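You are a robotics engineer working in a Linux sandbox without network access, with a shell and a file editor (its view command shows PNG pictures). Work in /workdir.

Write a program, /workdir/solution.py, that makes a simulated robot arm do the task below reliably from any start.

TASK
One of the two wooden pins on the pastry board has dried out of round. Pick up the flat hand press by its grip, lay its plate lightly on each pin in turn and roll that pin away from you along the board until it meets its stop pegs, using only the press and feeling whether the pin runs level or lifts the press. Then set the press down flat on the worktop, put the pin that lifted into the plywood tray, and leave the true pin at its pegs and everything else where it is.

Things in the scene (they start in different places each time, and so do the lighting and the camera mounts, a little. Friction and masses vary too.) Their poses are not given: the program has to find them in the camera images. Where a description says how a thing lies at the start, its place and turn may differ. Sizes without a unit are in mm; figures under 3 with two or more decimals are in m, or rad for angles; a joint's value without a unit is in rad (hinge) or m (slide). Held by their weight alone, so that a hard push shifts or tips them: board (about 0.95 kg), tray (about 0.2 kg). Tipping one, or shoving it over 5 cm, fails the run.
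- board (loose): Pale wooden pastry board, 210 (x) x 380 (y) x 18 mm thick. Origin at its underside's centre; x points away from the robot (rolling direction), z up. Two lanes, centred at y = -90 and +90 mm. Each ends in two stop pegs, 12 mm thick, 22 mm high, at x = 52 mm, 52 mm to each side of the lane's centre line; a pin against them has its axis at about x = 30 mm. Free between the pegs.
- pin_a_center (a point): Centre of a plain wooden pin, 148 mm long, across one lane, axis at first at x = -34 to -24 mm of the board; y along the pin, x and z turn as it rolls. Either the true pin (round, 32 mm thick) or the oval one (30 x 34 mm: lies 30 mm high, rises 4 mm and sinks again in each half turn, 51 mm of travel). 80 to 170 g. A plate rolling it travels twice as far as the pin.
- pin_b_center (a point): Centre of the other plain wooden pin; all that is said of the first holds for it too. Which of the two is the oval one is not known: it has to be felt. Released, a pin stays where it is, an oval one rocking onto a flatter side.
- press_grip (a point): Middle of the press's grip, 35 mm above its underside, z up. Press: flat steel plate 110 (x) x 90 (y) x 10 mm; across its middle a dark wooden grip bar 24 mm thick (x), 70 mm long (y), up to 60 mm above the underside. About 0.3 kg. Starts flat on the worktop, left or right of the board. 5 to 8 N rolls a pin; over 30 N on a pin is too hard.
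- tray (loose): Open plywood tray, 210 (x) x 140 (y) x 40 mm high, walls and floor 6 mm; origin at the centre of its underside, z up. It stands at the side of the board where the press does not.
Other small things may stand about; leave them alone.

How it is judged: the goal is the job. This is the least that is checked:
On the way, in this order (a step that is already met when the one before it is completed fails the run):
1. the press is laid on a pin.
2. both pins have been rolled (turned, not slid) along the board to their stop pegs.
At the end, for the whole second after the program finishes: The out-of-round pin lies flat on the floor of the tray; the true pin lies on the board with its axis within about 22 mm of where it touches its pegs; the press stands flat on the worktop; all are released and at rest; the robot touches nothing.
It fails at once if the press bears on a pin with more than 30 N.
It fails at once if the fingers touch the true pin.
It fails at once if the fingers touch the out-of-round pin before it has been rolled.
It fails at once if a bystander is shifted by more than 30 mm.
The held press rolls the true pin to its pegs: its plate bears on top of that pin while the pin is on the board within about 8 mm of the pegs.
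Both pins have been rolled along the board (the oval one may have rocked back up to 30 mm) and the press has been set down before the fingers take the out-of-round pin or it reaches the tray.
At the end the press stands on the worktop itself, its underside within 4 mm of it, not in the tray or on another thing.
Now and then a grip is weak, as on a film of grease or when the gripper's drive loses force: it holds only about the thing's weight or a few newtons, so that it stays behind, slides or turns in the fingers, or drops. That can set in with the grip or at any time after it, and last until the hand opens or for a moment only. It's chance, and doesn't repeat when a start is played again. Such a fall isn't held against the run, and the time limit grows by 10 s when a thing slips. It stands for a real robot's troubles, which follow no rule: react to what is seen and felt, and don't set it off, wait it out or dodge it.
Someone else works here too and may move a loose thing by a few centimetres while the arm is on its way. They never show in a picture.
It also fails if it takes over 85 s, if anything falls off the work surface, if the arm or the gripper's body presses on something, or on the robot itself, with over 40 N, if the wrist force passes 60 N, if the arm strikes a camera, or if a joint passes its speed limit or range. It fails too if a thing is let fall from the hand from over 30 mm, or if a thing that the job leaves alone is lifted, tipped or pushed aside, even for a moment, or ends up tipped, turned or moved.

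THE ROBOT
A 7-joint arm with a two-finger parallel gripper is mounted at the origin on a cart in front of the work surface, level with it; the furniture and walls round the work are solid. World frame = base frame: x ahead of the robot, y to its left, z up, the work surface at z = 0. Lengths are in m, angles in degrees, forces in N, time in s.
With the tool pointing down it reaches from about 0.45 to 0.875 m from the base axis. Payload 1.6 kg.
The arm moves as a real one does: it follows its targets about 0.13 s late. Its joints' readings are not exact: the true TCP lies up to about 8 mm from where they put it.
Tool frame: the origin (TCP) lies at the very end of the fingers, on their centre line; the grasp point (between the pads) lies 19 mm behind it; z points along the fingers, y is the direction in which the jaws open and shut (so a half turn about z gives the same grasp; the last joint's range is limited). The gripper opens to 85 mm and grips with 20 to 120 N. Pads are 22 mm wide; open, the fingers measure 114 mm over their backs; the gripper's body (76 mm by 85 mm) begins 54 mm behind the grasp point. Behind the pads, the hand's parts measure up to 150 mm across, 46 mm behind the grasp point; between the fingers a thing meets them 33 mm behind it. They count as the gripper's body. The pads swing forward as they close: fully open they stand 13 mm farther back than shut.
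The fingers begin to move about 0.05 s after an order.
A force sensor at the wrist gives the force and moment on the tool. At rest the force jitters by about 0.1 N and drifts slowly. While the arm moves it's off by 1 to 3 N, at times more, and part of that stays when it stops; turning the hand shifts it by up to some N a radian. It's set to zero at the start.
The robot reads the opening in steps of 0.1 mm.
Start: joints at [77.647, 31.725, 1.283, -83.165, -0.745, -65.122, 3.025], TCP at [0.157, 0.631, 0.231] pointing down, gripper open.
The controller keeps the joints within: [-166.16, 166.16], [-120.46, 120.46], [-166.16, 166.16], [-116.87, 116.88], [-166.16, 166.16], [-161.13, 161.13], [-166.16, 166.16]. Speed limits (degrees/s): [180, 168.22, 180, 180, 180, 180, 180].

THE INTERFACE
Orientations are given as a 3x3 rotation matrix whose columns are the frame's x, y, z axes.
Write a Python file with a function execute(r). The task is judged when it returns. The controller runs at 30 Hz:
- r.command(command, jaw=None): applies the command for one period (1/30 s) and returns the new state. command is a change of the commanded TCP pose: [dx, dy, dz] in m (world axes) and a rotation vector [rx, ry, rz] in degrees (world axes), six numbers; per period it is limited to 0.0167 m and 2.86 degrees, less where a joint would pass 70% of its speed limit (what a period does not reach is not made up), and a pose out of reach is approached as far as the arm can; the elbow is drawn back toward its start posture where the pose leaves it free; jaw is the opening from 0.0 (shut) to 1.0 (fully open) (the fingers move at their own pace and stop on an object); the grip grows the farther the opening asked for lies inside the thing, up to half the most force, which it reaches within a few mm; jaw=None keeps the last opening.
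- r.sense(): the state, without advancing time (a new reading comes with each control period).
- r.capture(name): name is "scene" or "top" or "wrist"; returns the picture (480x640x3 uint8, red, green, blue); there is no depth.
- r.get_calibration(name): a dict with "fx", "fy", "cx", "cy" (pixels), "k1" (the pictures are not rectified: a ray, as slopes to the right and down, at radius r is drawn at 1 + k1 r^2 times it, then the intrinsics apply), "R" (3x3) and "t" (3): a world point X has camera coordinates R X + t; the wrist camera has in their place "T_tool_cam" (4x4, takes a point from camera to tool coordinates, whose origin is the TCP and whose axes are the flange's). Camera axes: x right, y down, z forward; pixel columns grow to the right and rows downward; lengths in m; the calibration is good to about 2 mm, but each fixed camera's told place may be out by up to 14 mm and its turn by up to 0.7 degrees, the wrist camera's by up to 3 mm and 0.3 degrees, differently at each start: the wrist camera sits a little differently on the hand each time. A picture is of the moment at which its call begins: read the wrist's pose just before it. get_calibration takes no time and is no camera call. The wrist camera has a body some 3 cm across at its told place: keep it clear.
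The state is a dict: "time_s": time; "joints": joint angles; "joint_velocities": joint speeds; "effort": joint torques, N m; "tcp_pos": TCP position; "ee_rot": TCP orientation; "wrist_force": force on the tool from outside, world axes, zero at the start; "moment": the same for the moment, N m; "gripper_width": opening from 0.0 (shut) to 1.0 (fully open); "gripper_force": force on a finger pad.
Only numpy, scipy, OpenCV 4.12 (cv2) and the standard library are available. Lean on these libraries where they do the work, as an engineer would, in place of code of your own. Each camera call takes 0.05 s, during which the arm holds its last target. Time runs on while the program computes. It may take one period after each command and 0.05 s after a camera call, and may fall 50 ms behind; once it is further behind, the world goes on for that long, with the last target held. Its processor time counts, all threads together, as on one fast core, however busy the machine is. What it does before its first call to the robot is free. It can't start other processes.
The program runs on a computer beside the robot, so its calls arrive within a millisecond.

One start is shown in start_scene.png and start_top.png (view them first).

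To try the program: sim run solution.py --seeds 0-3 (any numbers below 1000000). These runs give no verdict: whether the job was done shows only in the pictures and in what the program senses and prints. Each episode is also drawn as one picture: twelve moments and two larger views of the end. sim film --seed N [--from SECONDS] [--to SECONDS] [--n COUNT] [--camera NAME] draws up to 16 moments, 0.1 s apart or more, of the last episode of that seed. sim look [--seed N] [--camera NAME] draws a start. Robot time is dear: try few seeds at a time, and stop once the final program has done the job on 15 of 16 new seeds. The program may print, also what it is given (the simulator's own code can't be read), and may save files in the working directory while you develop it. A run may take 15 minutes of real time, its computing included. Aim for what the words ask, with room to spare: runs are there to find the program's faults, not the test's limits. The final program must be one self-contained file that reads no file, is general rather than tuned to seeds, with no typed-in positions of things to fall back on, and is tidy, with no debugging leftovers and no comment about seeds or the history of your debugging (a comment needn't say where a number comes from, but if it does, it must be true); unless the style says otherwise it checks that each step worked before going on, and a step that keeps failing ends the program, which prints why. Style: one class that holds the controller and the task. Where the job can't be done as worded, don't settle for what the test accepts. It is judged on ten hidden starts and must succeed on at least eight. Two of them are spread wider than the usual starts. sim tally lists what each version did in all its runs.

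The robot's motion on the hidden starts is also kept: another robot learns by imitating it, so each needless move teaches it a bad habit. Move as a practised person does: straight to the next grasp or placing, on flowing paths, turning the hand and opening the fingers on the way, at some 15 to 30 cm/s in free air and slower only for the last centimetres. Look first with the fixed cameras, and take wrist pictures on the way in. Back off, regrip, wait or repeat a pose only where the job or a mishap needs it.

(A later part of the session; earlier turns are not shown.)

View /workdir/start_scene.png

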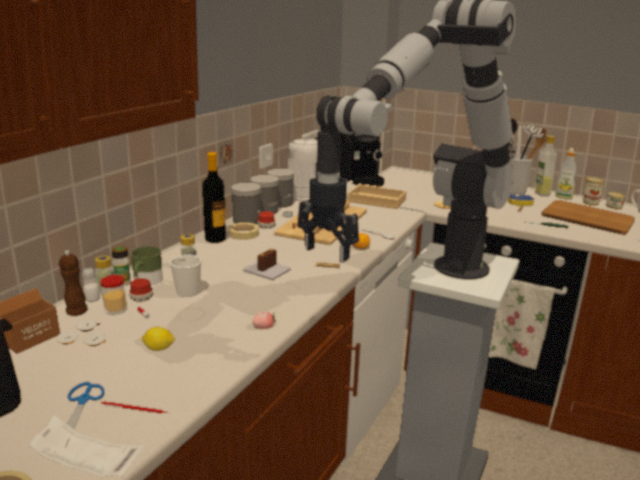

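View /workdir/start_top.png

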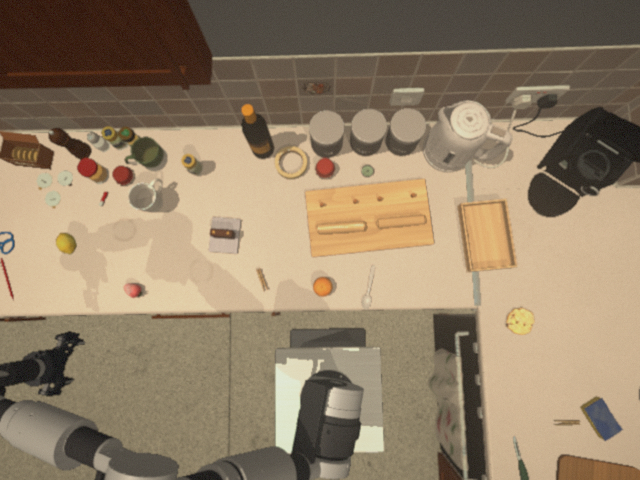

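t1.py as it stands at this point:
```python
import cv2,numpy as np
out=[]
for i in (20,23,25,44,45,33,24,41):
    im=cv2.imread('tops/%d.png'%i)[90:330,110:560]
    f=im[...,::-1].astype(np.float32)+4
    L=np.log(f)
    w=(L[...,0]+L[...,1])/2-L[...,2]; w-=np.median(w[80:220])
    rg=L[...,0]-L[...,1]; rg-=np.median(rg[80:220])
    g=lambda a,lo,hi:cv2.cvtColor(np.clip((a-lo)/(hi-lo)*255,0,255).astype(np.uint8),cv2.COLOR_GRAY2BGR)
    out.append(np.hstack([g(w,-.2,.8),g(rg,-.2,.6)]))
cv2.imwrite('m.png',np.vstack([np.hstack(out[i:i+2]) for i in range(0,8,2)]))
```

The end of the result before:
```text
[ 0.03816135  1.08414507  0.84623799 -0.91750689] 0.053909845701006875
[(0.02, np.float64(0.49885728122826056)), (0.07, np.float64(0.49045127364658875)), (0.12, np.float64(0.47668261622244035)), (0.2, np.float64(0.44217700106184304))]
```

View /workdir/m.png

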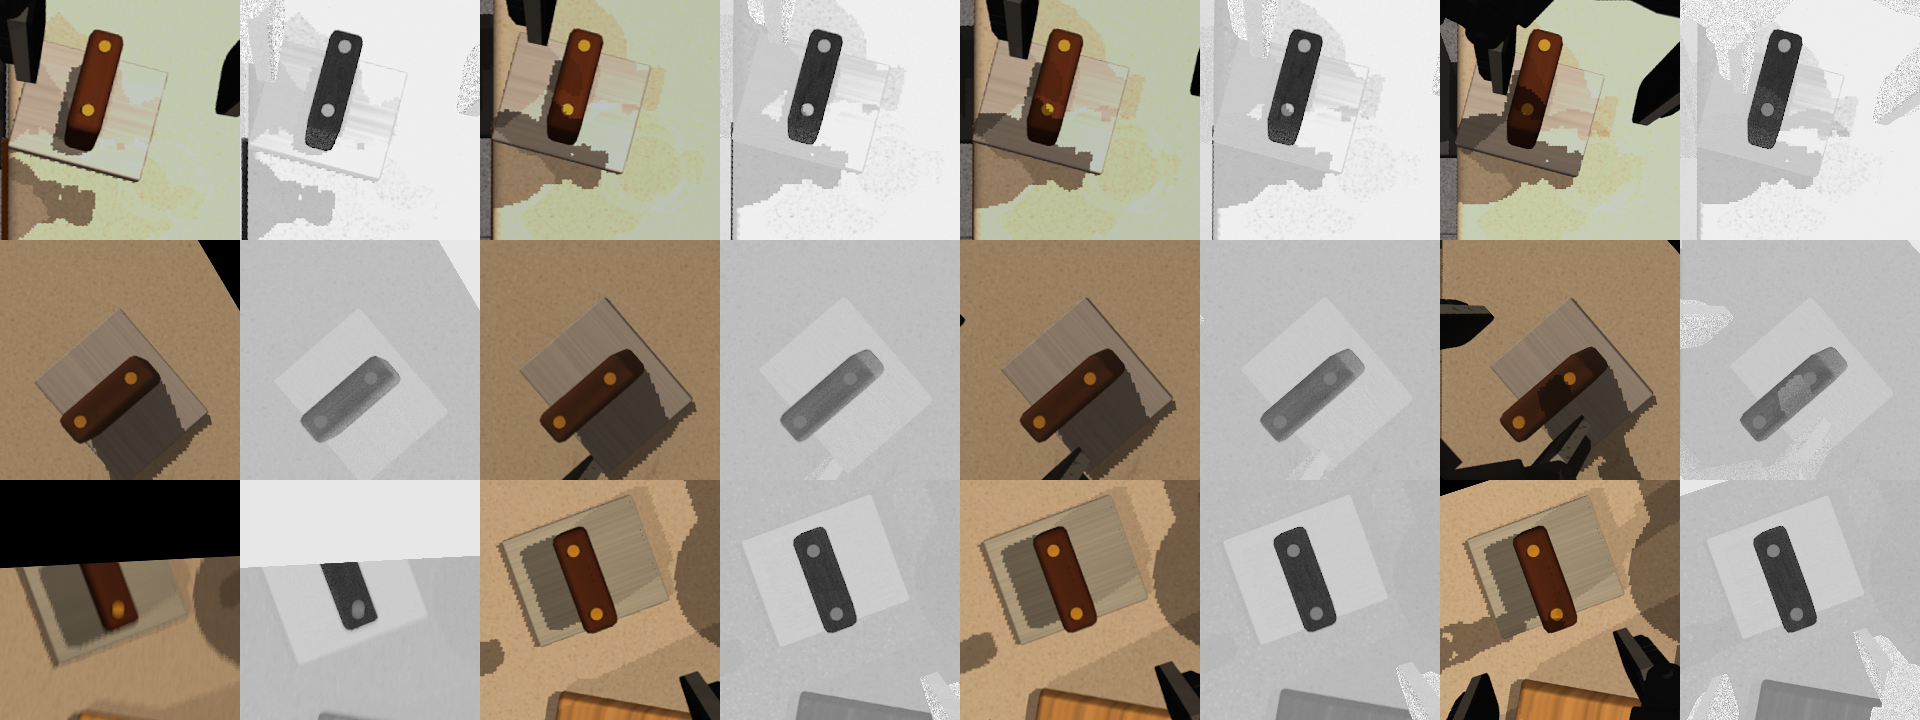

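```bash
cd /workdir; cat > part_vision.py <<'E'
"""Roll two pins with a hand press, feel which one is out of round, and put that one in the tray.

Lengths are in m and angles in rad.  A pose is [x, y, z, yaw]: for a thing, the middle of its
underside; for the hand, which always points down, the TCP and the heading of the tool's x axis.
"""
import itertools
from types import SimpleNamespace

import cv2
import numpy as np
from scipy import ndimage, optimize

BOARD = np.array([0.210, 0.380, 0.018])
TRAY = np.array([0.210, 0.140, 0.040])
TRAY_FLOOR = 0.006
PLATE = np.array([0.110, 0.090, 0.010])
GRIP = np.array([0.024, 0.070, 0.060])
RIVET_SPACING = 0.044       # of the two brass rivets on top of the grip
RIVET_RADIUS = 0.0045
PIN_RADIUS = 0.016
PIN_BARREL = 0.140          # a pin's length without the stubs at its ends
LANE_Y = 0.090
PIN_START_X = -0.029
PIN_STOP_X = 0.030
OVAL_RISE = 0.004
OVAL_HALF_TURN = 0.051

LOG_LEVEL = np.log(np.arange(256, dtype=np.float32) + 1.5)


# ---------------------------------------------------------------- geometry

def turn(yaw):
    c, s = np.cos(yaw), np.sin(yaw)
    return np.array([[c, -s, 0.0], [s, c, 0.0], [0.0, 0.0, 1.0]])


def to_world(pose, points):
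    return np.asarray(points) @ turn(pose[3]).T + pose[:3]


def to_local(pose, points):
    return (np.asarray(points) - pose[:3]) @ turn(pose[3])


def shifted(pose, x=0.0, y=0.0, z=0.0, yaw=0.0):
    """The pose moved along its own axes and then turned."""
    return np.append(to_world(pose, [x, y, z]), pose[3] + yaw)


def nearest_half_turn(yaw, to):
    return to + (yaw - to + np.pi / 2) % np.pi - np.pi / 2


# ---------------------------------------------------------------- pictures

def make_view(image, calibration, state, hidden_boxes=()):
    """A picture as log-colour channels, with its camera.  What the hand hides is NaN."""
    if "T_tool_cam" in calibration:
        mount = np.asarray(calibration["T_tool_cam"])
        axes = state["ee_rot"] @ mount[:3, :3]
        eye = state["tcp_pos"] + state["ee_rot"] @ mount[:3, 3]
    else:
        axes = np.asarray(calibration["R"]).T
        eye = -axes @ calibration["t"]
    view = SimpleNamespace(axes=axes, eye=eye, k1=calibration["k1"],
                           focal=np.array([calibration["fx"], calibration["fy"]]),
                           centre=np.array([calibration["cx"], calibration["cy"]]))
    blind = np.zeros(image.shape[:2], np.float32)
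    for box in hidden_boxes:
        corners = np.array(list(itertools.product(*box))) @ state["ee_rot"].T + state["tcp_pos"]
        cv2.fillConvexPoly(blind, cv2.convexHull(project(view, corners).astype(np.int32)), np.nan)
    red, green, blue = (cv2.LUT(plane, LOG_LEVEL) + blind for plane in cv2.split(image))
    view.light = green
    view.redness = red - green
    view.yellowness = (red + green) / 2 - blue
    return view


def project(view, points):
    local = (points - view.eye) @ view.axes
    slope = local[..., :2] / np.maximum(local[..., 2:], 0.01)
    radius2 = slope[..., :1] ** 2 + slope[..., 1:] ** 2
    return (slope * (1 + view.k1 * radius2) * view.focal + view.centre).astype(np.float32)


def sample(channel, pixels):
    return cv2.remap(channel, pixels, None, cv2.INTER_LINEAR, borderValue=np.nan)


def plan_pixels(view, pose, half_size, step):
    """Pixels of a level grid round a pose (rows along its x), and the grid's world points."""
    x, y = (step * np.arange(-round(half / step), round(half / step) + 1) for half in half_size)
    axes = turn(pose[3])
    points = pose[:3] + x[:, None, None] * axes[:, 0] + y[None, :, None] * axes[:, 1]
    return project(view, points), points


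def ramp(values, low, high):
    """0 at low, 1 at high, and 0 where nothing is seen."""
    return np.nan_to_num(np.clip((values - low) / (high - low), 0, 1))


def patch(size, yaw, step, radius):
    """A turned rectangle drawn as a filter kernel."""
    x, y = np.mgrid[-radius:radius + 1, -radius:radius + 1] * step
    along = np.abs(x * np.cos(yaw) + y * np.sin(yaw))
    across = np.abs(y * np.cos(yaw) - x * np.sin(yaw))
    return (ramp(size[0] / 2 - along, -step / 2, step / 2)
            * ramp(size[1] / 2 - across, -step / 2, step / 2)).astype(np.float32)


def mean_under(image, kernel):
    return cv2.filter2D(image, -1, kernel / kernel.sum(), borderType=cv2.BORDER_CONSTANT)


def best_of(score_for, yaws, points):
    """Score and pose of the highest peak among the score maps of several yaws."""
    maps = np.array([score_for(yaw) for yaw in yaws])
    k, row, column = np.unravel_index(maps.argmax(), maps.shape)
    return maps.max(), np.array([*points[row, column, :2], 0.0, yaws[k]])


def covers(pose, size, points, margin):
    return np.all(np.abs(to_local(pose, points)[..., :2]) < size[:2] / 2 + margin, axis=-1)


# ---------------------------------------------------------------- finding things from the top

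def survey(view):
    """Rough poses of board, tray and press in the top picture; None for one that is not found."""
    step = 0.004

    def level(z):
        return plan_pixels(view, np.array([0.55, 0.0, z, 0.0]), (0.33, 0.76), step)

    def relative(channel, pixels):
        values = sample(channel, pixels)
        return values - np.nanmedian(values[40:-40, 40:-40])

    def find_wood(size, yaws, taken=None):
        pixels, points = level(0.85 * size[2])
        wood = ramp(relative(view.yellowness, pixels), 0.06, 0.18)
        if taken is not None:
            wood[covers(taken, BOARD, points, 0.008)] = 0
        radius = int(np.hypot(*size[:2]) / 2 / step) + 6

        def score_for(yaw):
            inside = patch(size, yaw, step, radius)
            ring = patch(size + 0.032, yaw, step, radius) - inside
            return cv2.filter2D(wood, -1, inside / inside.sum() - ring / ring.sum())

        score, pose = best_of(score_for, np.radians(yaws), points)
        return fit_box(view, pose, size, 0.012)[0] if score > 0.5 else None

    board = find_wood(BOARD, np.arange(-40, 41, 5))
    if board is None:
        return None, None, None
    tray = find_wood(TRAY, np.arange(-90, 90, 7.5), board)

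    pixels, points = level(GRIP[2] - 0.005)
    light = relative(view.light, pixels)
    red = relative(view.redness, pixels)
    bar = ramp(-light, 0.25, 0.6) * ramp(red, 0.03, 0.13)
    steel = ramp(light, -1.1, -0.7) * ramp(-relative(view.yellowness, pixels), -0.12, -0.02)
    beside = to_local(board, points)
    allowed = (np.abs(beside[..., 1]) > BOARD[1] / 2) & (np.abs(beside[..., 0]) < 0.25)
    if tray is not None:
        allowed &= beside[..., 1] * to_local(board, tray[:3])[1] < 0

    def score_for(yaw):
        ring = patch(PLATE, yaw, step, 19) - patch(GRIP + [0.03, 0.03, 0], yaw, step, 19)
        grip = patch(GRIP, yaw, step, 19)
        rim = patch(GRIP + 0.03, yaw, step, 19) - grip
        return allowed * (mean_under(bar, grip) - mean_under(bar, rim)) * mean_under(steel, ring)

    score, press = best_of(score_for, np.radians(np.arange(-90, 90, 10)), points)
    return board, tray, press if score > 0.25 else None, score


# ---------------------------------------------------------------- finding things from close by

def outline(view, pose, size):
    """Points on the silhouette of a box, with outward normals, in the box's frame, side by side."""
    eye = to_local(pose, view.eye)
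    points, normals = [], []
    for axis, sign in itertools.product((0, 1), (1, -1)):
        side = np.zeros((24, 3))
        side[:, axis] = sign * size[axis] / 2
        side[:, 1 - axis] = np.linspace(-1, 1, 24) * (size[1 - axis] / 2 - 0.012)
        side[:, 2] = 0.0 if sign * eye[axis] > size[axis] / 2 else size[2]
        points.append(side)
        normals.append(np.tile(sign * np.eye(3)[axis], (24, 1)))
    return np.array(points), np.array(normals)


def wood_edges(view, pose, points, normals, reach, width):
    """How much yellower it is inside than outside, for each point and each mm along its normal."""
    span = round(reach * 1000)
    offsets = np.arange(-span - width, span + width + 1) / 1000
    probes = to_world(pose, points[..., None, :] + normals[..., None, :] * offsets[:, None])
    profiles = sample(view.yellowness, project(view, probes).reshape(-1, len(offsets), 2))
    kernel = np.sign(np.arange(width, -width - 1, -1)) / width
    steps = ndimage.correlate1d(profiles, kernel, axis=1)[:, width:-width]
    return np.nan_to_num(steps).reshape(*points.shape[:-1], -1)


def fit_box(view, guess, size, reach):
    """Pose of a wooden box within reach of a guess, and whether its outline was seen.

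    Along an axis whose sides are out of sight, the guess stands.
    """
    points, normals = outline(view, guess, size)
    candidates = []
    for yaw in np.radians(np.arange(-9, 10, 3)):
        pose = shifted(guess, yaw=yaw)
        votes = ramp(wood_edges(view, pose, points, normals, reach, 6), 0.05, 0.2).sum(axis=1)
        lengths = np.array([(votes[0] + votes[1, ::-1]) * size[1],
                            (votes[2] + votes[3, ::-1]) * size[0]]) / points.shape[1]
        lengths = ndimage.gaussian_filter1d(lengths, 2.0, axis=1)
        seen = lengths.max(axis=1) > 0.04
        shift = seen * (lengths.argmax(axis=1) / 1000 - reach)
        candidates.append((lengths.max(axis=1).sum() - 0.1 * abs(yaw), seen, shifted(pose, *shift)))
    _, seen, pose = max(candidates, key=lambda candidate: candidate[0])
    if not seen.any():
        return guess, False

    points, normals = (array[np.repeat(seen, 2)].reshape(-1, 3) for array in outline(view, pose, size))
    steps = wood_edges(view, pose, points, normals, 0.009, 3)
    peak = steps.argmax(axis=1)
    good = (steps.max(axis=1) > 0.08) & (peak > 0) & (peak < steps.shape[1] - 1)
    if good.sum() < 8:
        return guess, False
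    points, normals, offsets = points[good], normals[good], peak[good] / 1000 - 0.009
    jacobian = np.column_stack([normals[:, :2], np.cross(points, normals)[:, 2]])
    fit = optimize.least_squares(lambda d: np.r_[jacobian @ d - offsets, d * [0.1, 0.1, 0.02]],
                                 np.zeros(3), loss="cauchy", f_scale=0.0015, max_nfev=12)
    return shifted(pose, fit.x[0], fit.x[1], yaw=fit.x[2]), True


def find_rivets(view, pose, reach):
    """World points, on the level of a pose, of bright spots ringed by the grip's dark red wood."""
    step = 0.001
    pixels, points = plan_pixels(view, pose, (reach, reach), step)
    light, red = sample(view.light, pixels), sample(view.redness, pixels)
    unseen = np.isnan(light)
    light[unseen], red[unseen] = LOG_LEVEL[-1], 0.0
    distance = np.hypot(*np.mgrid[-9:10, -9:10]) * step
    disc = (distance < RIVET_RADIUS).astype(np.float32)
    ring = ((distance > RIVET_RADIUS + 0.002) & (distance < 0.009)).astype(np.float32)
    paler = mean_under(red, ring) - mean_under(red, disc)
    brighter = mean_under(light, disc) - mean_under(light, ring)
    spread = np.sqrt(np.abs(mean_under(red * red, ring) - mean_under(red, ring) ** 2))
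    strength = brighter + 2 * paler
    peaks = ((strength == cv2.dilate(strength, np.ones((9, 9)))) & (brighter > 0.3)
             & (paler > 0.04) & (spread < 0.2) & (mean_under(red, ring) > 0.3))
    spots = []
    for row, column in np.argwhere(peaks[9:-9, 9:-9]) + 9:
        window = np.s_[row - 3:row + 4, column - 3:column + 4]
        weight = np.maximum(strength[window] - 0.6 * strength[row, column], 0)
        spots.append((strength[row, column], np.tensordot(weight, points[window], 2) / weight.sum()))
    return [point for _, point in sorted(spots, key=lambda spot: -spot[0])]


def find_press(view, guess, reach):
    """Pose of the press from the rivets on its grip, whose spacing also tells its height."""
    top = shifted(guess, z=GRIP[2])
    for a, b in itertools.combinations(find_rivets(view, top, reach + 0.035), 2):
        scale = RIVET_SPACING / np.linalg.norm(a - b)
        middle = view.eye + scale * ((a + b) / 2 - view.eye)
        if abs(middle[2] - top[2]) < 0.02:
            yaw = np.arctan2(*(b - a)[1::-1]) + np.pi / 2
            return np.append(middle - [0, 0, GRIP[2]], nearest_half_turn(yaw, guess[3]))
    return None


def find_pin(view, guess, reach, yaws=(0.0,)):
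    """Score and pose of the best pin within reach (across, along) of a guess; y runs along it."""
    step = 0.001
    half_length = round(PIN_BARREL / 2 / step)
    best = 0.0, guess
    for yaw in yaws:
        axis = shifted(guess, z=PIN_RADIUS, yaw=yaw)
        pixels, points = plan_pixels(view, axis, np.add(reach, (0.024, 0.076)), step)
        light = sample(view.light, pixels)
        seen = np.isfinite(light).astype(np.float32)
        sides, ends = (np.abs(ndimage.correlate1d(np.nan_to_num(np.gradient(light, axis=k)),
                                                  np.ones(7) / 7, axis=1 - k)) for k in (0, 1))
        sides = cv2.dilate(np.sqrt(ramp(sides, 0.01, 0.12)), np.ones((3, 1)))
        ends = cv2.dilate(np.sqrt(ramp(ends, 0.01, 0.12)), np.ones((1, 3)))
        barrel = (2 * half_length - 5, 1)
        sides = cv2.blur(sides, barrel) / np.maximum(cv2.blur(seen, barrel), 0.25)
        ends = cv2.blur(ends, (1, 25))
        eye = to_local(axis, view.eye)
        radius = round(PIN_RADIUS * np.hypot(1, eye[0] / eye[2]) / step)
        score = (np.sqrt(np.abs(np.roll(sides, radius, 0) * np.roll(sides, -radius, 0)))
                 + 0.25 * (np.roll(ends, half_length, 1) + np.roll(ends, -half_length, 1)))[24:-24, 76:-76]
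        row, column = np.unravel_index(score.argmax(), score.shape)
        if score.max() > best[0]:
            best = score.max(), np.array([*points[row + 24, column + 76, :2], guess[2], axis[3]])
    return best


def hand_boxes(opening):
    """The hand as boxes (x, y and z ranges) in the tool frame."""
    inner, outer = opening / 2 - 0.004, opening / 2 + 0.012
    return [((-0.015, 0.015), (inner, outer), (-0.05, 0.002)),
            ((-0.015, 0.015), (-outer, -inner), (-0.05, 0.002)),
            ((-0.022, 0.022), (inner, 0.08), (-0.12, -0.038)),
            ((-0.022, 0.022), (-0.08, -inner), (-0.12, -0.038)),
            ((-0.04, 0.032), (-0.045, 0.045), (-0.12, -0.07))]
E
cat > t6.py <<'E'
from part_vision import *
import pickle,glob,time
cv2.setNumThreads(1)
def draw(im,v,p,size,z,col):
    c=np.array([[1,1,0],[1,-1,0],[-1,-1,0],[-1,1,0]])*np.array([size[0],size[1],0])/2+[0,0,z]
    cv2.polylines(im,[(project(v,to_world(p,c))*16).astype(np.int32)],True,col,1,cv2.LINE_AA,4)
if __name__=='__main__':
  cal=pickle.load(open(sorted(glob.glob('data/p0*'))[0],'rb'))['top'][1]
  out=[]
  for i in range(48):
    im=cv2.imread('tops/%d.png'%i); t0=time.process_time(); v=make_view(im[...,::-1].copy(),cal,None)
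    b,t,p,sc=survey(v)
    print(i,np.round(b,2),np.round(t,2),np.round(p,2),round(sc,2),round(time.process_time()-t0,2))
    draw(im,v,b,BOARD,.018,(255,0,0));draw(im,v,t,TRAY,.04,(0,160,0));draw(im,v,p,PLATE,.01,(0,0,255))
    out.append(im[120:320,130:530])
  cv2.imwrite('m.png',np.vstack([np.hstack(out[i:i+5]) for i in range(0,45,5)]))
E
python3 t6.py
cat > t7.py <<'E'
from t6 import *
np.set_printoptions(precision=4,suppress=True)
for k,f in enumerate(sorted(glob.glob('data/p1*'))):
    d=pickle.load(open(f,'rb')); b,t,p,_=survey(make_view(d['top'],d['cal']['top'],None)); print(f,b,t,p); ims=[]
    for tag,s,im in d['pics'][1:]:
        t0=time.process_time(); v=make_view(im,d['cal']['wrist'],s,hand_boxes(s['gripper_width']*.085)); t1=time.process_time()
        im=im[...,::-1].copy(); im[np.isnan(v.light)]//=2; im[np.isnan(v.light),0]+=80
        P=find_press(v,p,.07); t2=time.process_time(); B,ok=fit_box(v,b,BOARD,.06); t3=time.process_time(); T,ok2=fit_box(v,t,TRAY,.06)
        print(tag,'P',P,'B',B if ok else None,'T',T if ok2 else None,np.round([t1-t0,t2-t1,t3-t2],3))
        if P is not None: draw(im,v,P,PLATE,.01,(0,0,255))
        if ok:
            draw(im,v,B,BOARD,.018,(255,0,0))
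            for y in (.09,-.09):
                t0=time.process_time(); sc,pin=find_pin(v,shifted(B,-.029,y,.018),(.04,.02))
                if sc>.3: print('      pin',round(sc,2),to_local(B,pin[:3]),round(time.process_time()-t0,3)); draw(im,v,pin,(.032,.14),.016,(255,0,255))
        if ok2: draw(im,v,T,TRAY,.04,(0,255,0))
        ims.append(im)
    cv2.imwrite('m%d.png'%k,cv2.resize(np.vstack([np.hstack(ims[i:i+4]) for i in range(0,12,4)]),None,fx=.78,fy=.78,interpolation=cv2.INTER_AREA))
E
python3 t7.py
```

```text
0 [ 0.53 -0.03  0.   -0.18] [ 0.5  -0.33  0.   -0.2 ] [0.37 0.36 0.   1.4 ] 0.76 0.64
1 [0.54 0.1  0.   0.18] [0.44 0.48 0.   0.12] [ 0.45 -0.31  0.    0.7 ] 0.82 0.58
2 [ 0.53 -0.01  0.   -0.08] [0.46 0.46 0.   0.14] [ 0.58 -0.3   0.   -1.57] 0.8 0.68
3 [0.54 0.02 0.   0.04] [ 0.53  0.42  0.   -0.18] [ 0.49 -0.28  0.   -1.57] 0.83 0.59
4 [ 0.49  0.    0.   -0.13] [ 0.52 -0.39  0.    0.11] [0.47 0.4  0.   0.35] 0.73 0.66
5 [ 0.51 -0.06  0.   -0.06] [0.62 0.33 0.   0.03] [ 0.59 -0.34  0.   -0.35] 0.74 0.61
6 [ 0.52  0.05  0.   -0.07] [ 0.5  -0.28  0.    0.02] [ 0.48  0.39  0.   -1.4 ] 0.8 0.57
7 [ 0.57  0.02  0.   -0.09] [ 0.52 -0.36  0.   -0.1 ] [0.55 0.36 0.   0.87] 0.74 0.52
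8 [0.49 0.15 0.   0.13] [ 0.51 -0.38  0.    0.19] [0.48 0.51 0.   0.87] 0.71 0.58
9 [ 0.58 -0.05  0.    0.08] [ 0.48 -0.47  0.   -0.1 ] [0.49 0.35 0.   0.17] 0.79 0.6
10 [ 0.53  0.01  0.   -0.1 ] [ 0.56 -0.38  0.   -0.09] [0.6  0.43 0.   1.05] 0.76 0.58
11 [0.52 0.   0.   0.06] [ 0.42 -0.37  0.    0.15] [ 0.44  0.38  0.   -1.05] 0.84 0.61
12 [0.52 0.08 0.   0.07] [ 0.52 -0.26  0.    0.05] [0.51 0.46 0.   0.7 ] 0.81 0.56
13 [ 0.57  0.    0.   -0.07] [ 0.47 -0.29  0.   -0.09] [ 0.51  0.3   0.   -0.7 ] 0.73 0.54
14 [0.53 0.01 0.   0.15] [ 0.61  0.33  0.   -0.01] [ 0.48 -0.36  0.    0.17] 0.84 0.6
15 [ 0.55  0.05  0.   -0.16] [ 0.55 -0.38  0.   -0.05] [0.48 0.41 0.   0.87] 0.78 0.67
16 [ 0.52  0.09  0.   -0.05] [ 0.57 -0.28  0.    0.18] [ 0.59  0.4   0.   -0.17] 0.8 0.54
17 [ 0.56 -0.09  0.   -0.03] [ 0.52 -0.41  0.   -0.12] [0.57 0.46 0.   0.17] 0.8 0.6
18 [ 0.58 -0.1   0.    0.19] [ 0.51 -0.41  0.   -0.11] [ 0.5   0.32  0.   -0.17] 0.82 0.57
19 [ 0.55  0.16  0.   -0.14] [ 0.48  0.5   0.   -0.17] [ 0.5  -0.36  0.    0.  ] 0.81 0.57
20 [ 0.53 -0.01  0.    0.02] [ 0.43 -0.45  0.    0.  ] [0.41 0.34 0.   0.87] 0.83 0.55
21 [ 0.53  0.04  0.   -0.17] [ 0.45  0.4   0.   -0.05] [ 0.41 -0.23  0.   -0.7 ] 0.81 0.56
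22 [ 0.53 -0.03  0.    0.04] [ 0.42  0.28  0.   -0.06] [ 0.52 -0.3   0.    0.  ] 0.79 0.57
23 [ 0.56  0.12  0.   -0.17] [ 0.54 -0.26  0.   -0.22] [ 0.51  0.43  0.   -0.87] 0.84 0.59
24 [ 0.58 -0.11  0.   -0.  ] [ 0.45 -0.49  0.    0.04] [0.38 0.35 0.   0.17] 0.78 0.53
25 [0.54 0.04 0.   0.13] [ 0.45 -0.28  0.    0.06] [0.59 0.44 0.   0.35] 0.73 0.55
26 [ 0.55 -0.02  0.    0.08] [ 0.41  0.42  0.   -0.11] [ 0.53 -0.31  0.    1.4 ] 0.82 0.56
27 [ 0.54  0.05  0.   -0.09] [ 0.53 -0.28  0.    0.01] [ 0.55  0.49  0.   -0.87] 0.87 0.6
28 [ 0.56  0.08  0.   -0.15] [ 0.43  0.5   0.   -0.12] [ 0.64 -0.24  0.    0.87] 0.78 0.58
29 [ 0.5  -0.03  0.   -0.  ] [ 0.59  0.39  0.   -0.09] [ 0.37 -0.31  0.    1.4 ] 0.8 0.65
30 [0.54 0.   0.   0.01] [ 0.63  0.35  0.   -0.16] [ 0.47 -0.3   0.    0.87] 0.82 0.58
31 [ 0.52  0.03  0.   -0.  ] [ 0.56 -0.37  0.    0.16] [0.54 0.38 0.   0.35] 0.77 0.52
32 [0.54 0.15 0.   0.18] [0.48 0.44 0.   0.13] [ 0.49 -0.46  0.    1.05] 0.68 0.6
33 [ 0.52 -0.11  0.   -0.09] [ 0.43 -0.46  0.   -0.03] [ 0.53  0.34  0.   -1.57] 0.7 0.59
34 [ 0.54  0.03  0.   -0.03] [ 0.54 -0.43  0.    0.03] [0.47 0.36 0.   1.22] 0.76 0.56
35 [0.52 0.06 0.   0.16] [0.49 0.39 0.   0.07] [ 0.51 -0.28  0.   -1.57] 0.77 0.58
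36 [ 0.54  0.02  0.   -0.03] [0.52 0.37 0.   0.17] [ 0.54 -0.34  0.    0.35] 0.82 0.56
37 [ 0.54 -0.03  0.    0.05] [ 0.44 -0.36  0.    0.02] [ 0.51  0.31  0.   -1.05] 0.85 0.62
38 [ 0.53 -0.    0.    0.05] [ 0.52 -0.36  0.    0.01] [0.55 0.29 0.   0.52] 0.75 0.59
39 [ 0.56  0.04  0.   -0.04] [0.61 0.36 0.   0.15] [ 0.55 -0.29  0.    0.35] 0.82 0.63
40 [ 0.54  0.02  0.   -0.19] [ 0.42  0.34  0.   -0.18] [ 0.57 -0.34  0.   -0.35] 0.82 0.57
41 [0.52 0.08 0.   0.1 ] [ 0.42  0.46  0.   -0.1 ] [ 0.48 -0.24  0.    0.52] 0.74 0.63
42 [ 0.52 -0.05  0.    0.04] [ 0.45 -0.35  0.    0.08] [0.55 0.32 0.   0.7 ] 0.75 0.6
43 [ 0.58 -0.02  0.    0.14] [0.43 0.28 0.   0.01] [ 0.55 -0.33  0.   -1.57] 0.72 0.59
44 [ 0.56 -0.04  0.    0.18] [ 0.48  0.36  0.   -0.12] [ 0.51 -0.34  0.   -0.35] 0.84 0.56
45 [0.52 0.   0.   0.13] [ 0.45  0.33  0.   -0.17] [ 0.49 -0.3   0.    1.05] 0.83 0.6
46 [ 0.57 -0.12  0.    0.05] [ 0.47 -0.43  0.   -0.09] [0.4  0.44 0.   0.35] 0.73 0.58
47 [ 0.56  0.05  0.   -0.11] [0.52 0.5  0.   0.07] [ 0.6  -0.35  0.    0.17] 0.83 0.6
data/p1_344_363.pkl [ 0.5373 -0.0903  0.      0.0016] [ 0.4139 -0.4669  0.      0.0518] [0.342  0.364  0.     0.1745]
mv P None B None T None [0.006 0.035 0.013]
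press17 P [ 0.3278  0.335  -0.0013  0.2443] B None T None [0.004 0.035 0.012]
mv P [ 0.3282  0.3345 -0.0022  0.2467] B None T None [0.003 0.035 0.013]
press10 P None B None T None [0.003 0.034 0.013]
mv P [ 0.3268  0.3367 -0.0034  0.248 ] B None T None [0.003 0.033 0.012]
mv P None B [ 0.5545 -0.1133  0.      0.0035] T None [0.002 0.032 0.016]
      pin 1.28 [-0.028  0.086  0.018] 0.004
lane1 P None B [ 0.5555 -0.1158  0.      0.0081] T None [0.003 0.033 0.018]
      pin 1.23 [-0.031  0.086  0.018] 0.004
      pin 0.73 [-0.054 -0.071  0.018] 0.003
mv P None B [ 0.5541 -0.1171  0.      0.0183] T None [0.003 0.031 0.018]
      pin 1.29 [-0.03   0.093  0.018] 0.004
      pin 1.28 [-0.028 -0.09   0.018] 0.004
lane2 P None B [ 0.5509 -0.1142  0.      0.005 ] T None [0.002 0.033 0.018]
      pin 1.23 [-0.028 -0.095  0.018] 0.004
mv P None B [ 0.5482 -0.1162  0.      0.0045] T [ 0.4169 -0.4959  0.      0.0719] [0.003 0.034 0.017]
      pin 0.94 [-0.034 -0.106  0.018] 0.005
mv P None B None T [ 0.4243 -0.4958  0.      0.0614] [0.004 0.042 0.018]
tray P None B None T [ 0.4222 -0.4963  0.      0.0609] [0.004 0.044 0.017]
data/p1_396_308.pkl [ 0.5113 -0.0531  0.      0.0125] [ 0.4064 -0.504   0.     -0.007 ] [0.398  0.308  0.     0.8727]
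mv P [0.3868 0.3343 0.0028 0.8599] B None T None [0.003 0.034 0.011]
press17 P [0.3863 0.3342 0.0022 0.8616] B None T None [0.002 0.033 0.011]
mv P [0.3864 0.3341 0.0023 0.8616] B None T None [0.002 0.032 0.011]
press10 P None B None T None [0.002 0.032 0.011]
mv P None B [ 0.5183 -0.0429  0.      0.0139] T None [0.003 0.036 0.018]
      pin 0.71 [-0.027  0.11   0.018] 0.003
mv P None B [ 0.5168 -0.044   0.      0.0135] T None [0.003 0.032 0.016]
      pin 1.22 [-0.031  0.091  0.018] 0.005
lane1 P None B [ 0.5157 -0.053   0.      0.0084] T None [0.002 0.029 0.014]
      pin 1.18 [-0.031  0.098  0.018] 0.004
      pin 0.66 [-0.027 -0.075  0.018] 0.004
mv P None B [ 0.5151 -0.0531  0.      0.017 ] T None [0.002 0.032 0.015]
      pin 1.22 [-0.029  0.099  0.018] 0.004
      pin 1.26 [-0.029 -0.08   0.018] 0.003
lane2 P None B [ 0.5132 -0.0444  0.      0.0082] T None [0.002 0.034 0.016]
      pin 1.14 [-0.016 -0.089  0.018] 0.003
mv P None B [ 0.5116 -0.041   0.      0.0142] T None [0.002 0.03  0.017]
mv P None B None T [ 0.4061 -0.4903  0.     -0.0128] [0.003 0.035 0.014]
tray P None B None T [ 0.4037 -0.4899  0.     -0.0119] [0.002 0.029 0.012]
data/p1_500_-336.pkl [ 0.553  -0.0393  0.      0.1767] [ 0.4726  0.3608  0.     -0.1232] [ 0.502  -0.336   0.     -0.3491]
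mv P None B [ 0.5429 -0.0454  0.      0.1689] T None [0.003 0.033 0.016]
      pin 0.85 [-0.028 -0.1    0.018] 0.004
press17 P [ 0.4896 -0.3488  0.005  -0.3524] B [ 0.5408 -0.0433  0.      0.1686] T None [0.002 0.031 0.015]
mv P [ 0.4895 -0.3488  0.0038 -0.3545] B [ 0.5534 -0.0425  0.      0.1575] T None [0.003 0.035 0.018]
press10 P [ 0.4896 -0.3488  0.0035 -0.353 ] B None T None [0.003 0.036 0.012]
mv P [ 0.4901 -0.3463  0.0026 -0.3335] B [ 0.5353 -0.0404  0.      0.194 ] T None [0.003 0.035 0.017]
      pin 1.2 [-0.026 -0.096  0.018] 0.004
mv P None B [ 0.536  -0.0425  0.      0.1962] T None [0.002 0.033 0.018]
      pin 0.75 [-0.028  0.085  0.018] 0.004
      pin 1.06 [-0.026 -0.091  0.018] 0.004
lane1 P None B [ 0.5396 -0.0464  0.      0.1656] T None [0.003 0.032 0.017]
      pin 1.26 [-0.033  0.096  0.018] 0.004
      pin 1.26 [-0.027 -0.091  0.018] 0.003
mv P None B [ 0.5401 -0.0416  0.      0.159 ] T None [0.002 0.032 0.017]
      pin 1.05 [-0.037  0.091  0.018] 0.004
      pin 1.19 [-0.029 -0.097  0.018] 0.004
lane2 P None B [ 0.5414 -0.0473  0.      0.1718] T None [0.003 0.03  0.017]
      pin 0.42 [0.011 0.11  0.018] 0.004
mv P None B [ 0.5442 -0.05    0.      0.177 ] T [ 0.472   0.3556  0.     -0.1097] [0.002 0.033 0.016]
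mv P None B None T [ 0.4636  0.3563  0.     -0.1113] [0.002 0.031 0.013]
tray P None B None T [ 0.4668  0.3532  0.     -0.1288] [0.002 0.032 0.012]
```

View /workdir/m1.png

View /workdir/m2.png

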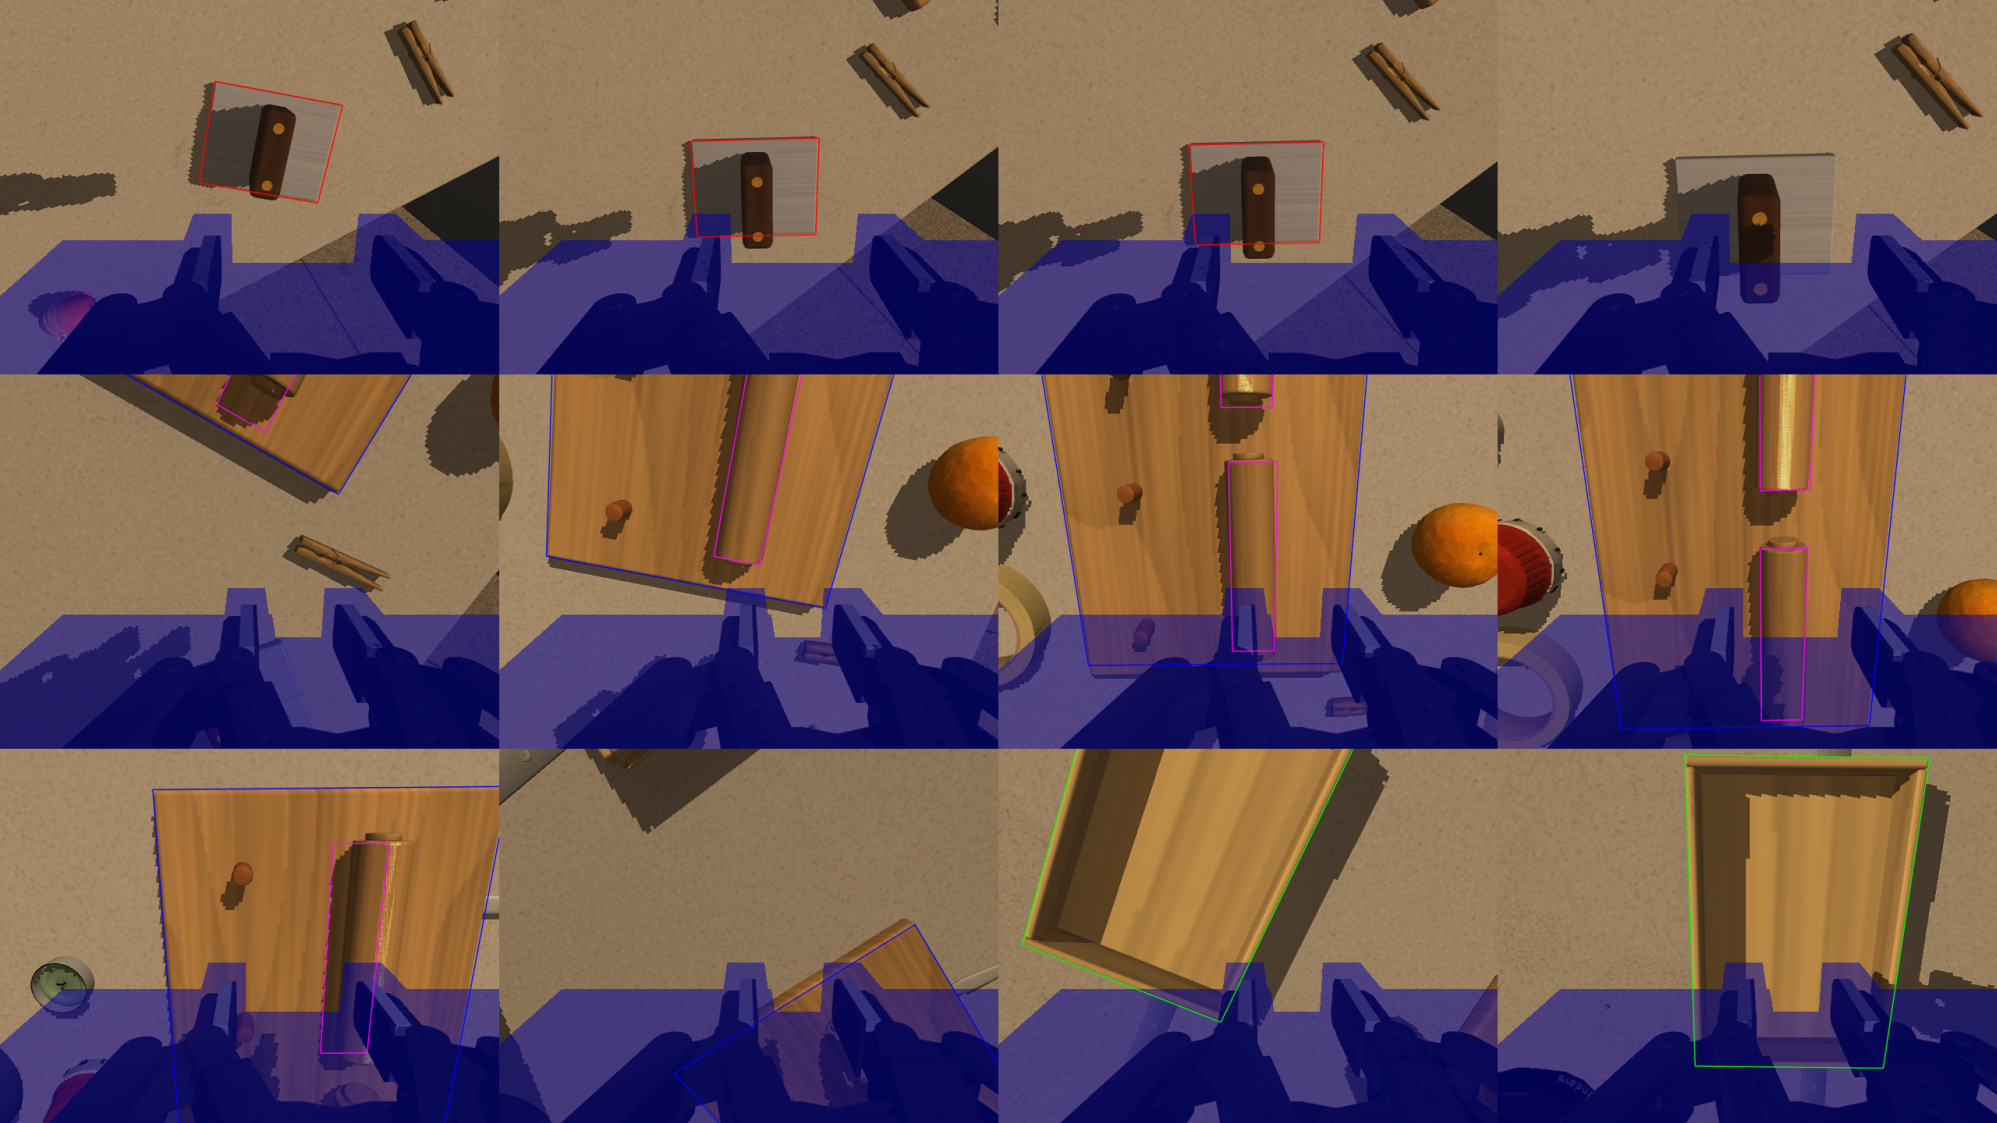

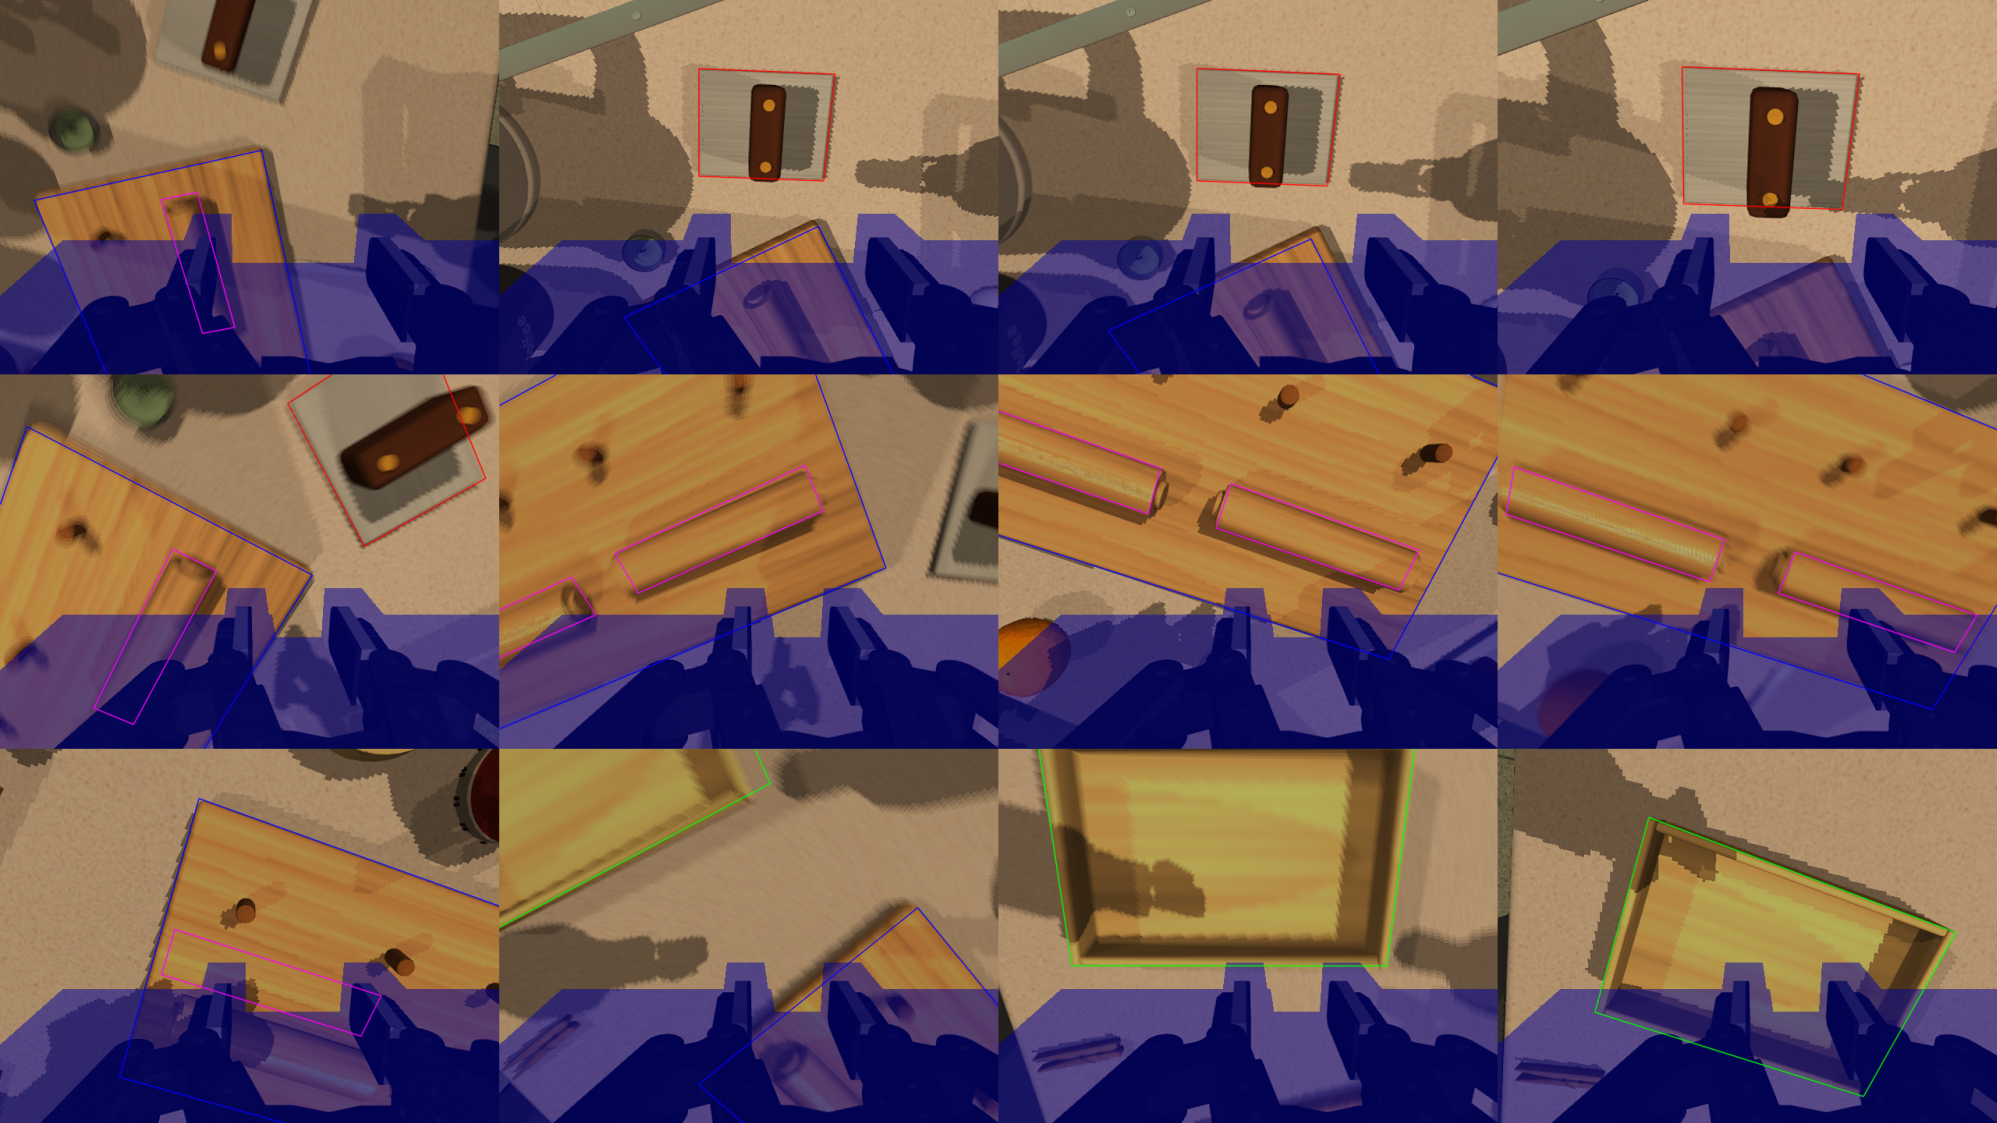

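```bash
cd /workdir; python3 - <<'E'
s=open('part_vision.py').read()
s=s.replace("return board, tray, press if score > 0.25 else None, score","return board, tray, press if score > 0.3 else None")
i=s.index("def hand_boxes")
s=s[:i]+'''def hand_boxes(opening):
    """The hand as boxes (x, y and z ranges) in the tool frame."""
    inner, outer = opening / 2 - 0.003, opening / 2 + 0.012
    boxes = [((-0.02, 0.026), (-0.045, 0.045), (-0.12, -0.088))]
    for sign in (1, -1):
        boxes.append(((-0.014, 0.014), (sign * inner, sign * outer), (-0.05, 0.0)))
        boxes.append(((-0.018, 0.018), (sign * inner, sign * 0.07), (-0.11, -0.042)))
    return boxes
'''
open('part_vision.py','w').write(s)
E
cat > part_task0.py <<'E'


PERIOD = 1 / 30
JAW_RANGE = 0.085
HANG = 0.020
PRESS_BOXES = [((-0.05, 0.05), (-0.06, 0.06), (0.005, 0.025))]

def progress(t, duration, ramp_time):
    def ramped(u):
        u = max(u, 0.0)
        if u >= ramp_time:
            return u - ramp_time / 2
        return u / 2 - ramp_time / (2 * np.pi) * np.sin(np.pi * u / ramp_time)
    cruise = duration - ramp_time
    return (ramped(t) - ramped(t - cruise)) / cruise


class PinTester:
    def __init__(self, robot):
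        self.robot = robot
        self.state = robot.sense()
        self.sent = self.hand(); self.sent[3] = np.arctan2(self.state["ee_rot"][1, 0], self.state["ee_rot"][0, 0])
        self.goal = self.sent.copy()
        self.strokes = []
        self.opening = JAW_RANGE

    def hand(self):
        return np.append(self.state["tcp_pos"], 0)

    @property
    def now(self):
        return self.state["time_s"]

    def stroke(self, change, speed=0.27, delay=0.0, at_least=0.0, ramp_time=0.5, bulge=np.zeros(4)):
        change = np.asarray(change, float)
        cruise = max(np.linalg.norm(change[:3]) / speed, abs(change[3]) / 1.2, at_least - ramp_time)
        if cruise < ramp_time:
            cruise = ramp_time = max(np.sqrt(cruise * ramp_time), at_least / 2, 0.1)
        self.strokes.append((self.now + delay, cruise + ramp_time, ramp_time, change, bulge))
        self.goal = self.goal + change
        return cruise + ramp_time

    def remaining(self):
        return max((start + duration - self.now for start, duration, *_ in self.strokes), default=0.0)

    def tick(self):
        t = self.robot.sense()["time_s"] + PERIOD
        self.strokes = [s for s in self.strokes if s[0] + s[1] > t]
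        pose = self.goal.copy()
        for start, duration, ramp_time, change, bulge in self.strokes:
            done = progress(t - start, duration, ramp_time)
            pose += (done - 1) * change + 4 * done * (1 - done) * bulge
        step = pose - self.sent
        step[:3] *= 0.014 / max(np.linalg.norm(step[:3]), 0.014)
        step[3] = np.clip(step[3], -0.048, 0.048)
        self.sent += step
        self.state = self.robot.command([*step[:3], 0, 0, np.degrees(step[3])], self.opening / JAW_RANGE)

    def run(self, lead=0.0):
        while self.remaining() > lead:
            self.tick()

    def wait(self, t):
        for _ in range(round(t / PERIOD)): self.tick()

    def look(self, camera="wrist", held=()):
        state = self.robot.sense()
        image = self.robot.capture(camera)
        boxes = hand_boxes(state["gripper_width"] * JAW_RANGE) + list(held) if camera == "wrist" else []
        return make_view(image, self.robot.get_calibration(camera), state, boxes)

    def travel(self, goal, height):
        rise = max(height - self.goal[2], 0.0)
        delay = 0.55 * self.stroke([0, 0, rise, 0], 0.2) if rise > 0.002 else 0.0
        a, b = self.goal[:2], goal[:2]
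        u = np.linspace(0.1, 0.9, 9)
        line = a + np.outer(u, b - a)
        least = min(0.48, np.linalg.norm(a), np.linalg.norm(b))
        out = max(0, ((least - np.linalg.norm(line, axis=1)) / (4 * u * (1 - u))).max())
        bulge = np.r_[out * (a + b) / np.linalg.norm(a + b), 0, 0]
        change = goal - self.goal
        T = self.stroke(change * [1, 1, 0, 1], delay=delay, bulge=bulge)
        if change[2] < 0:
            Tz = min(T, 1.4)
            self.stroke(change * [0, 0, 1, 0], delay=delay + T - Tz + 0.3, at_least=Tz)

    def steer(self, goal):
        self.stroke(goal - self.goal, 0.15, at_least=min(0.6, self.remaining()))

    def force(self, n=6):
        f = []
        for _ in range(n):
            self.tick(); f.append(self.state["wrist_force"])
        return np.mean(f, 0)

    def execute(self):
        board, tray, press = survey(self.look("top")); self.state = self.robot.sense()
        print(board, tray, press)
        az = np.arctan2(press[1], press[0])
        yaw = nearest_half_turn(press[3] + np.pi / 2, min(np.pi / 2, az + np.radians(60)))
        hover = lambda: np.array([*press[:2], 0.10, nearest_half_turn(press[3] + np.pi / 2, yaw)])
        self.opening = 0.065
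        self.travel(hover(), 0.2)
        for lead in (1.0, 0.55):
            self.run(lead)
            found = find_press(self.look(), press, 0.07); print('press', found)
            if found is not None: press = found; self.steer(hover())
        self.run(0.3)
        found = find_press(self.look(), press, 0.02); print('press', found)
        if found is not None: press = found; self.steer(hover())
        self.stroke([0, 0, press[2] + HANG - self.goal[2], 0], 0.12)
        self.run(); self.wait(0.1)
        self.opening = 0.0; self.wait(0.5); self.look()
        board[2] = tray[2] = press[2]; put = self.goal.copy()
        side = np.sign(to_local(board, press[:3])[1])
        for lane in (side, -side):
            over = lambda: shifted(board, -0.059, lane * LANE_Y, 0.05 + HANG + 0.025, np.pi / 2)
            self.travel(over(), 0.11)
            for lead in (0.9, 0.35):
                self.run(lead)
                view = self.look(held=PRESS_BOXES)
                board, ok = fit_box(view, board, BOARD, 0.06); print('board', board, ok)
                self.steer(over())
            self.run(0.1); self.stroke([0, 0, -0.018, 0], 0.08); self.run(); self.wait(0.2)
            zero = self.force()
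            while self.state["wrist_force"][2] - zero[2] < 2.0:
                self.goal[2] -= 0.005 * PERIOD; self.tick()
            print('touch', self.now, self.state["tcp_pos"][2] - board[2] - HANG)
            start = self.goal.copy()
            for i in range(int(6.6 * 30)):
                f = self.state["wrist_force"] - zero
                self.goal[2] += np.clip(0.0006 * (f[2] - 7.0), -0.008, 0.012) * PERIOD
                if i > 30: self.goal[:3] += turn(board[3])[:, 0] * 0.025 * PERIOD
                self.tick()
            self.look()
        self.travel(put + [0, 0, 0.02, 0], 0.11); self.run(); self.wait(0.2)
        self.stroke([0, 0, -0.015, 0], 0.08); self.run(); self.wait(0.2); zero = self.force()
        while self.state["wrist_force"][2] - zero[2] < 3.0:
            self.goal[2] -= 0.008 * PERIOD; self.tick()
        self.opening = 0.065; self.wait(0.4)
        self.travel(shifted(board, 0.025, side * LANE_Y, 0.11, np.pi / 2), 0.12)
        for lead in (1.0, 0.5, 0.0):
            self.run(lead); self.look()
        self.travel(shifted(board, 0.025, -side * LANE_Y, 0.11, np.pi / 2), 0.12)
        for lead in (0.5, 0.0):
            self.run(lead); self.look()


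def execute(r):
    PinTester(r).execute()
E
cat > logwrap.py <<'E'


# ---- development wrapper
_inner = execute
class _Log:
    def __init__(s, r): s.r = r; s.log = []; s.pics = []; s.cum = np.zeros(4)
    def sense(s): return s.r.sense()
    def get_calibration(s, n): return s.r.get_calibration(n)
    def capture(s, n):
        st = s.r.sense(); im = s.r.capture(n); s.pics.append((n, st, im)); return im
    def command(s, c, jaw=None):
        s.cum = s.cum + [c[0], c[1], c[2], np.radians(c[5])]
        st = s.r.command(c, _fault(s, jaw)); s.log.append((s.cum, jaw, st)); return st
def _fault(s, jaw): return jaw
def execute(r):
    import pickle, traceback
    np.set_printoptions(precision=4, suppress=True, linewidth=200)
    L = _Log(r); s0 = r.sense()
    try: _inner(L)
    except Exception: print(traceback.format_exc())
    st = r.sense(); L.pics.append(('wrist', st, r.capture('wrist'))); L.pics.append(('top', st, r.capture('top')))
    cal = {n: r.get_calibration(n) for n in ('top', 'wrist')}
    name = 'data/%s_%06d.pkl' % (_TAG, int(abs(cal['top']['t']).sum() * 1e8) % 1000000)
    print('LOG', name, 'end', round(st['time_s'], 1))
    pickle.dump(dict(cal=cal, log=L.log, pics=L.pics, s0=s0), open(name, 'wb'))
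E
cat part_vision.py part_task0.py logwrap.py > dev.py; echo '_TAG="a"' >> dev.py; sim run dev.py --seeds 1-2
```

```text
seed 1: ran (42.93 s, 0.33 s of it while the program computed)
  peaks (forces smoothed over 0.04 s; joint_speed as a share of its limit): {'wrist_N': 10.37, 'joint_speed': 0.32}
  printed:
    [0.4914 0.094  0.     0.1619] [0.4077 0.4729 0.     0.0988] [ 0.406  -0.312   0.      0.6981]
    press None
    press None
    press None
    board [0.4998 0.0705 0.     0.1793] True
    board [0.4998 0.0705 0.     0.1793] False
    touch 12.4083 0.0505099210754469
    board [0.5024 0.071  0.     0.1682] True
    board [0.5028 0.0686 0.     0.1631] True
    touch 23.9917 0.04865346653891327
    LOG data/a_807453.pkl end 41.5
seed 2: ran (40.62 s, 0.32 s of it while the program computed)
  peaks (forces smoothed over 0.04 s; joint_speed as a share of its limit): {'wrist_N': 10.23, 'joint_speed': 0.48}; upsets: ['press was moved 19 mm at 4.4 s']
  printed:
    [ 0.5187 -0.0265  0.     -0.1075] [0.4536 0.4659 0.     0.1118] [ 0.558  -0.324   0.     -1.5708]
    press [ 0.5447 -0.3344  0.0029 -1.5476]
    press [ 0.5597 -0.3434  0.0019 -1.5502]
    press [ 0.5596 -0.3425  0.0009 -1.5441]
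    board [ 0.5085 -0.0254  0.0009 -0.1193] True
    board [ 0.5085 -0.0254  0.0009 -0.1193] False
    touch 11.6667 0.0503721621993969
    board [ 0.5107 -0.0256  0.0009 -0.1007] True
    board [ 0.5094 -0.0377  0.0009 -0.103 ] True
    touch 23.3833 0.048349261331398094
    LOG data/a_790036.pkl end 39.2
seed 1 drawn, picture: /workdir/pics/film_7_1.png
seed 2 drawn, picture: /workdir/pics/film_7_2.png
2 run
```

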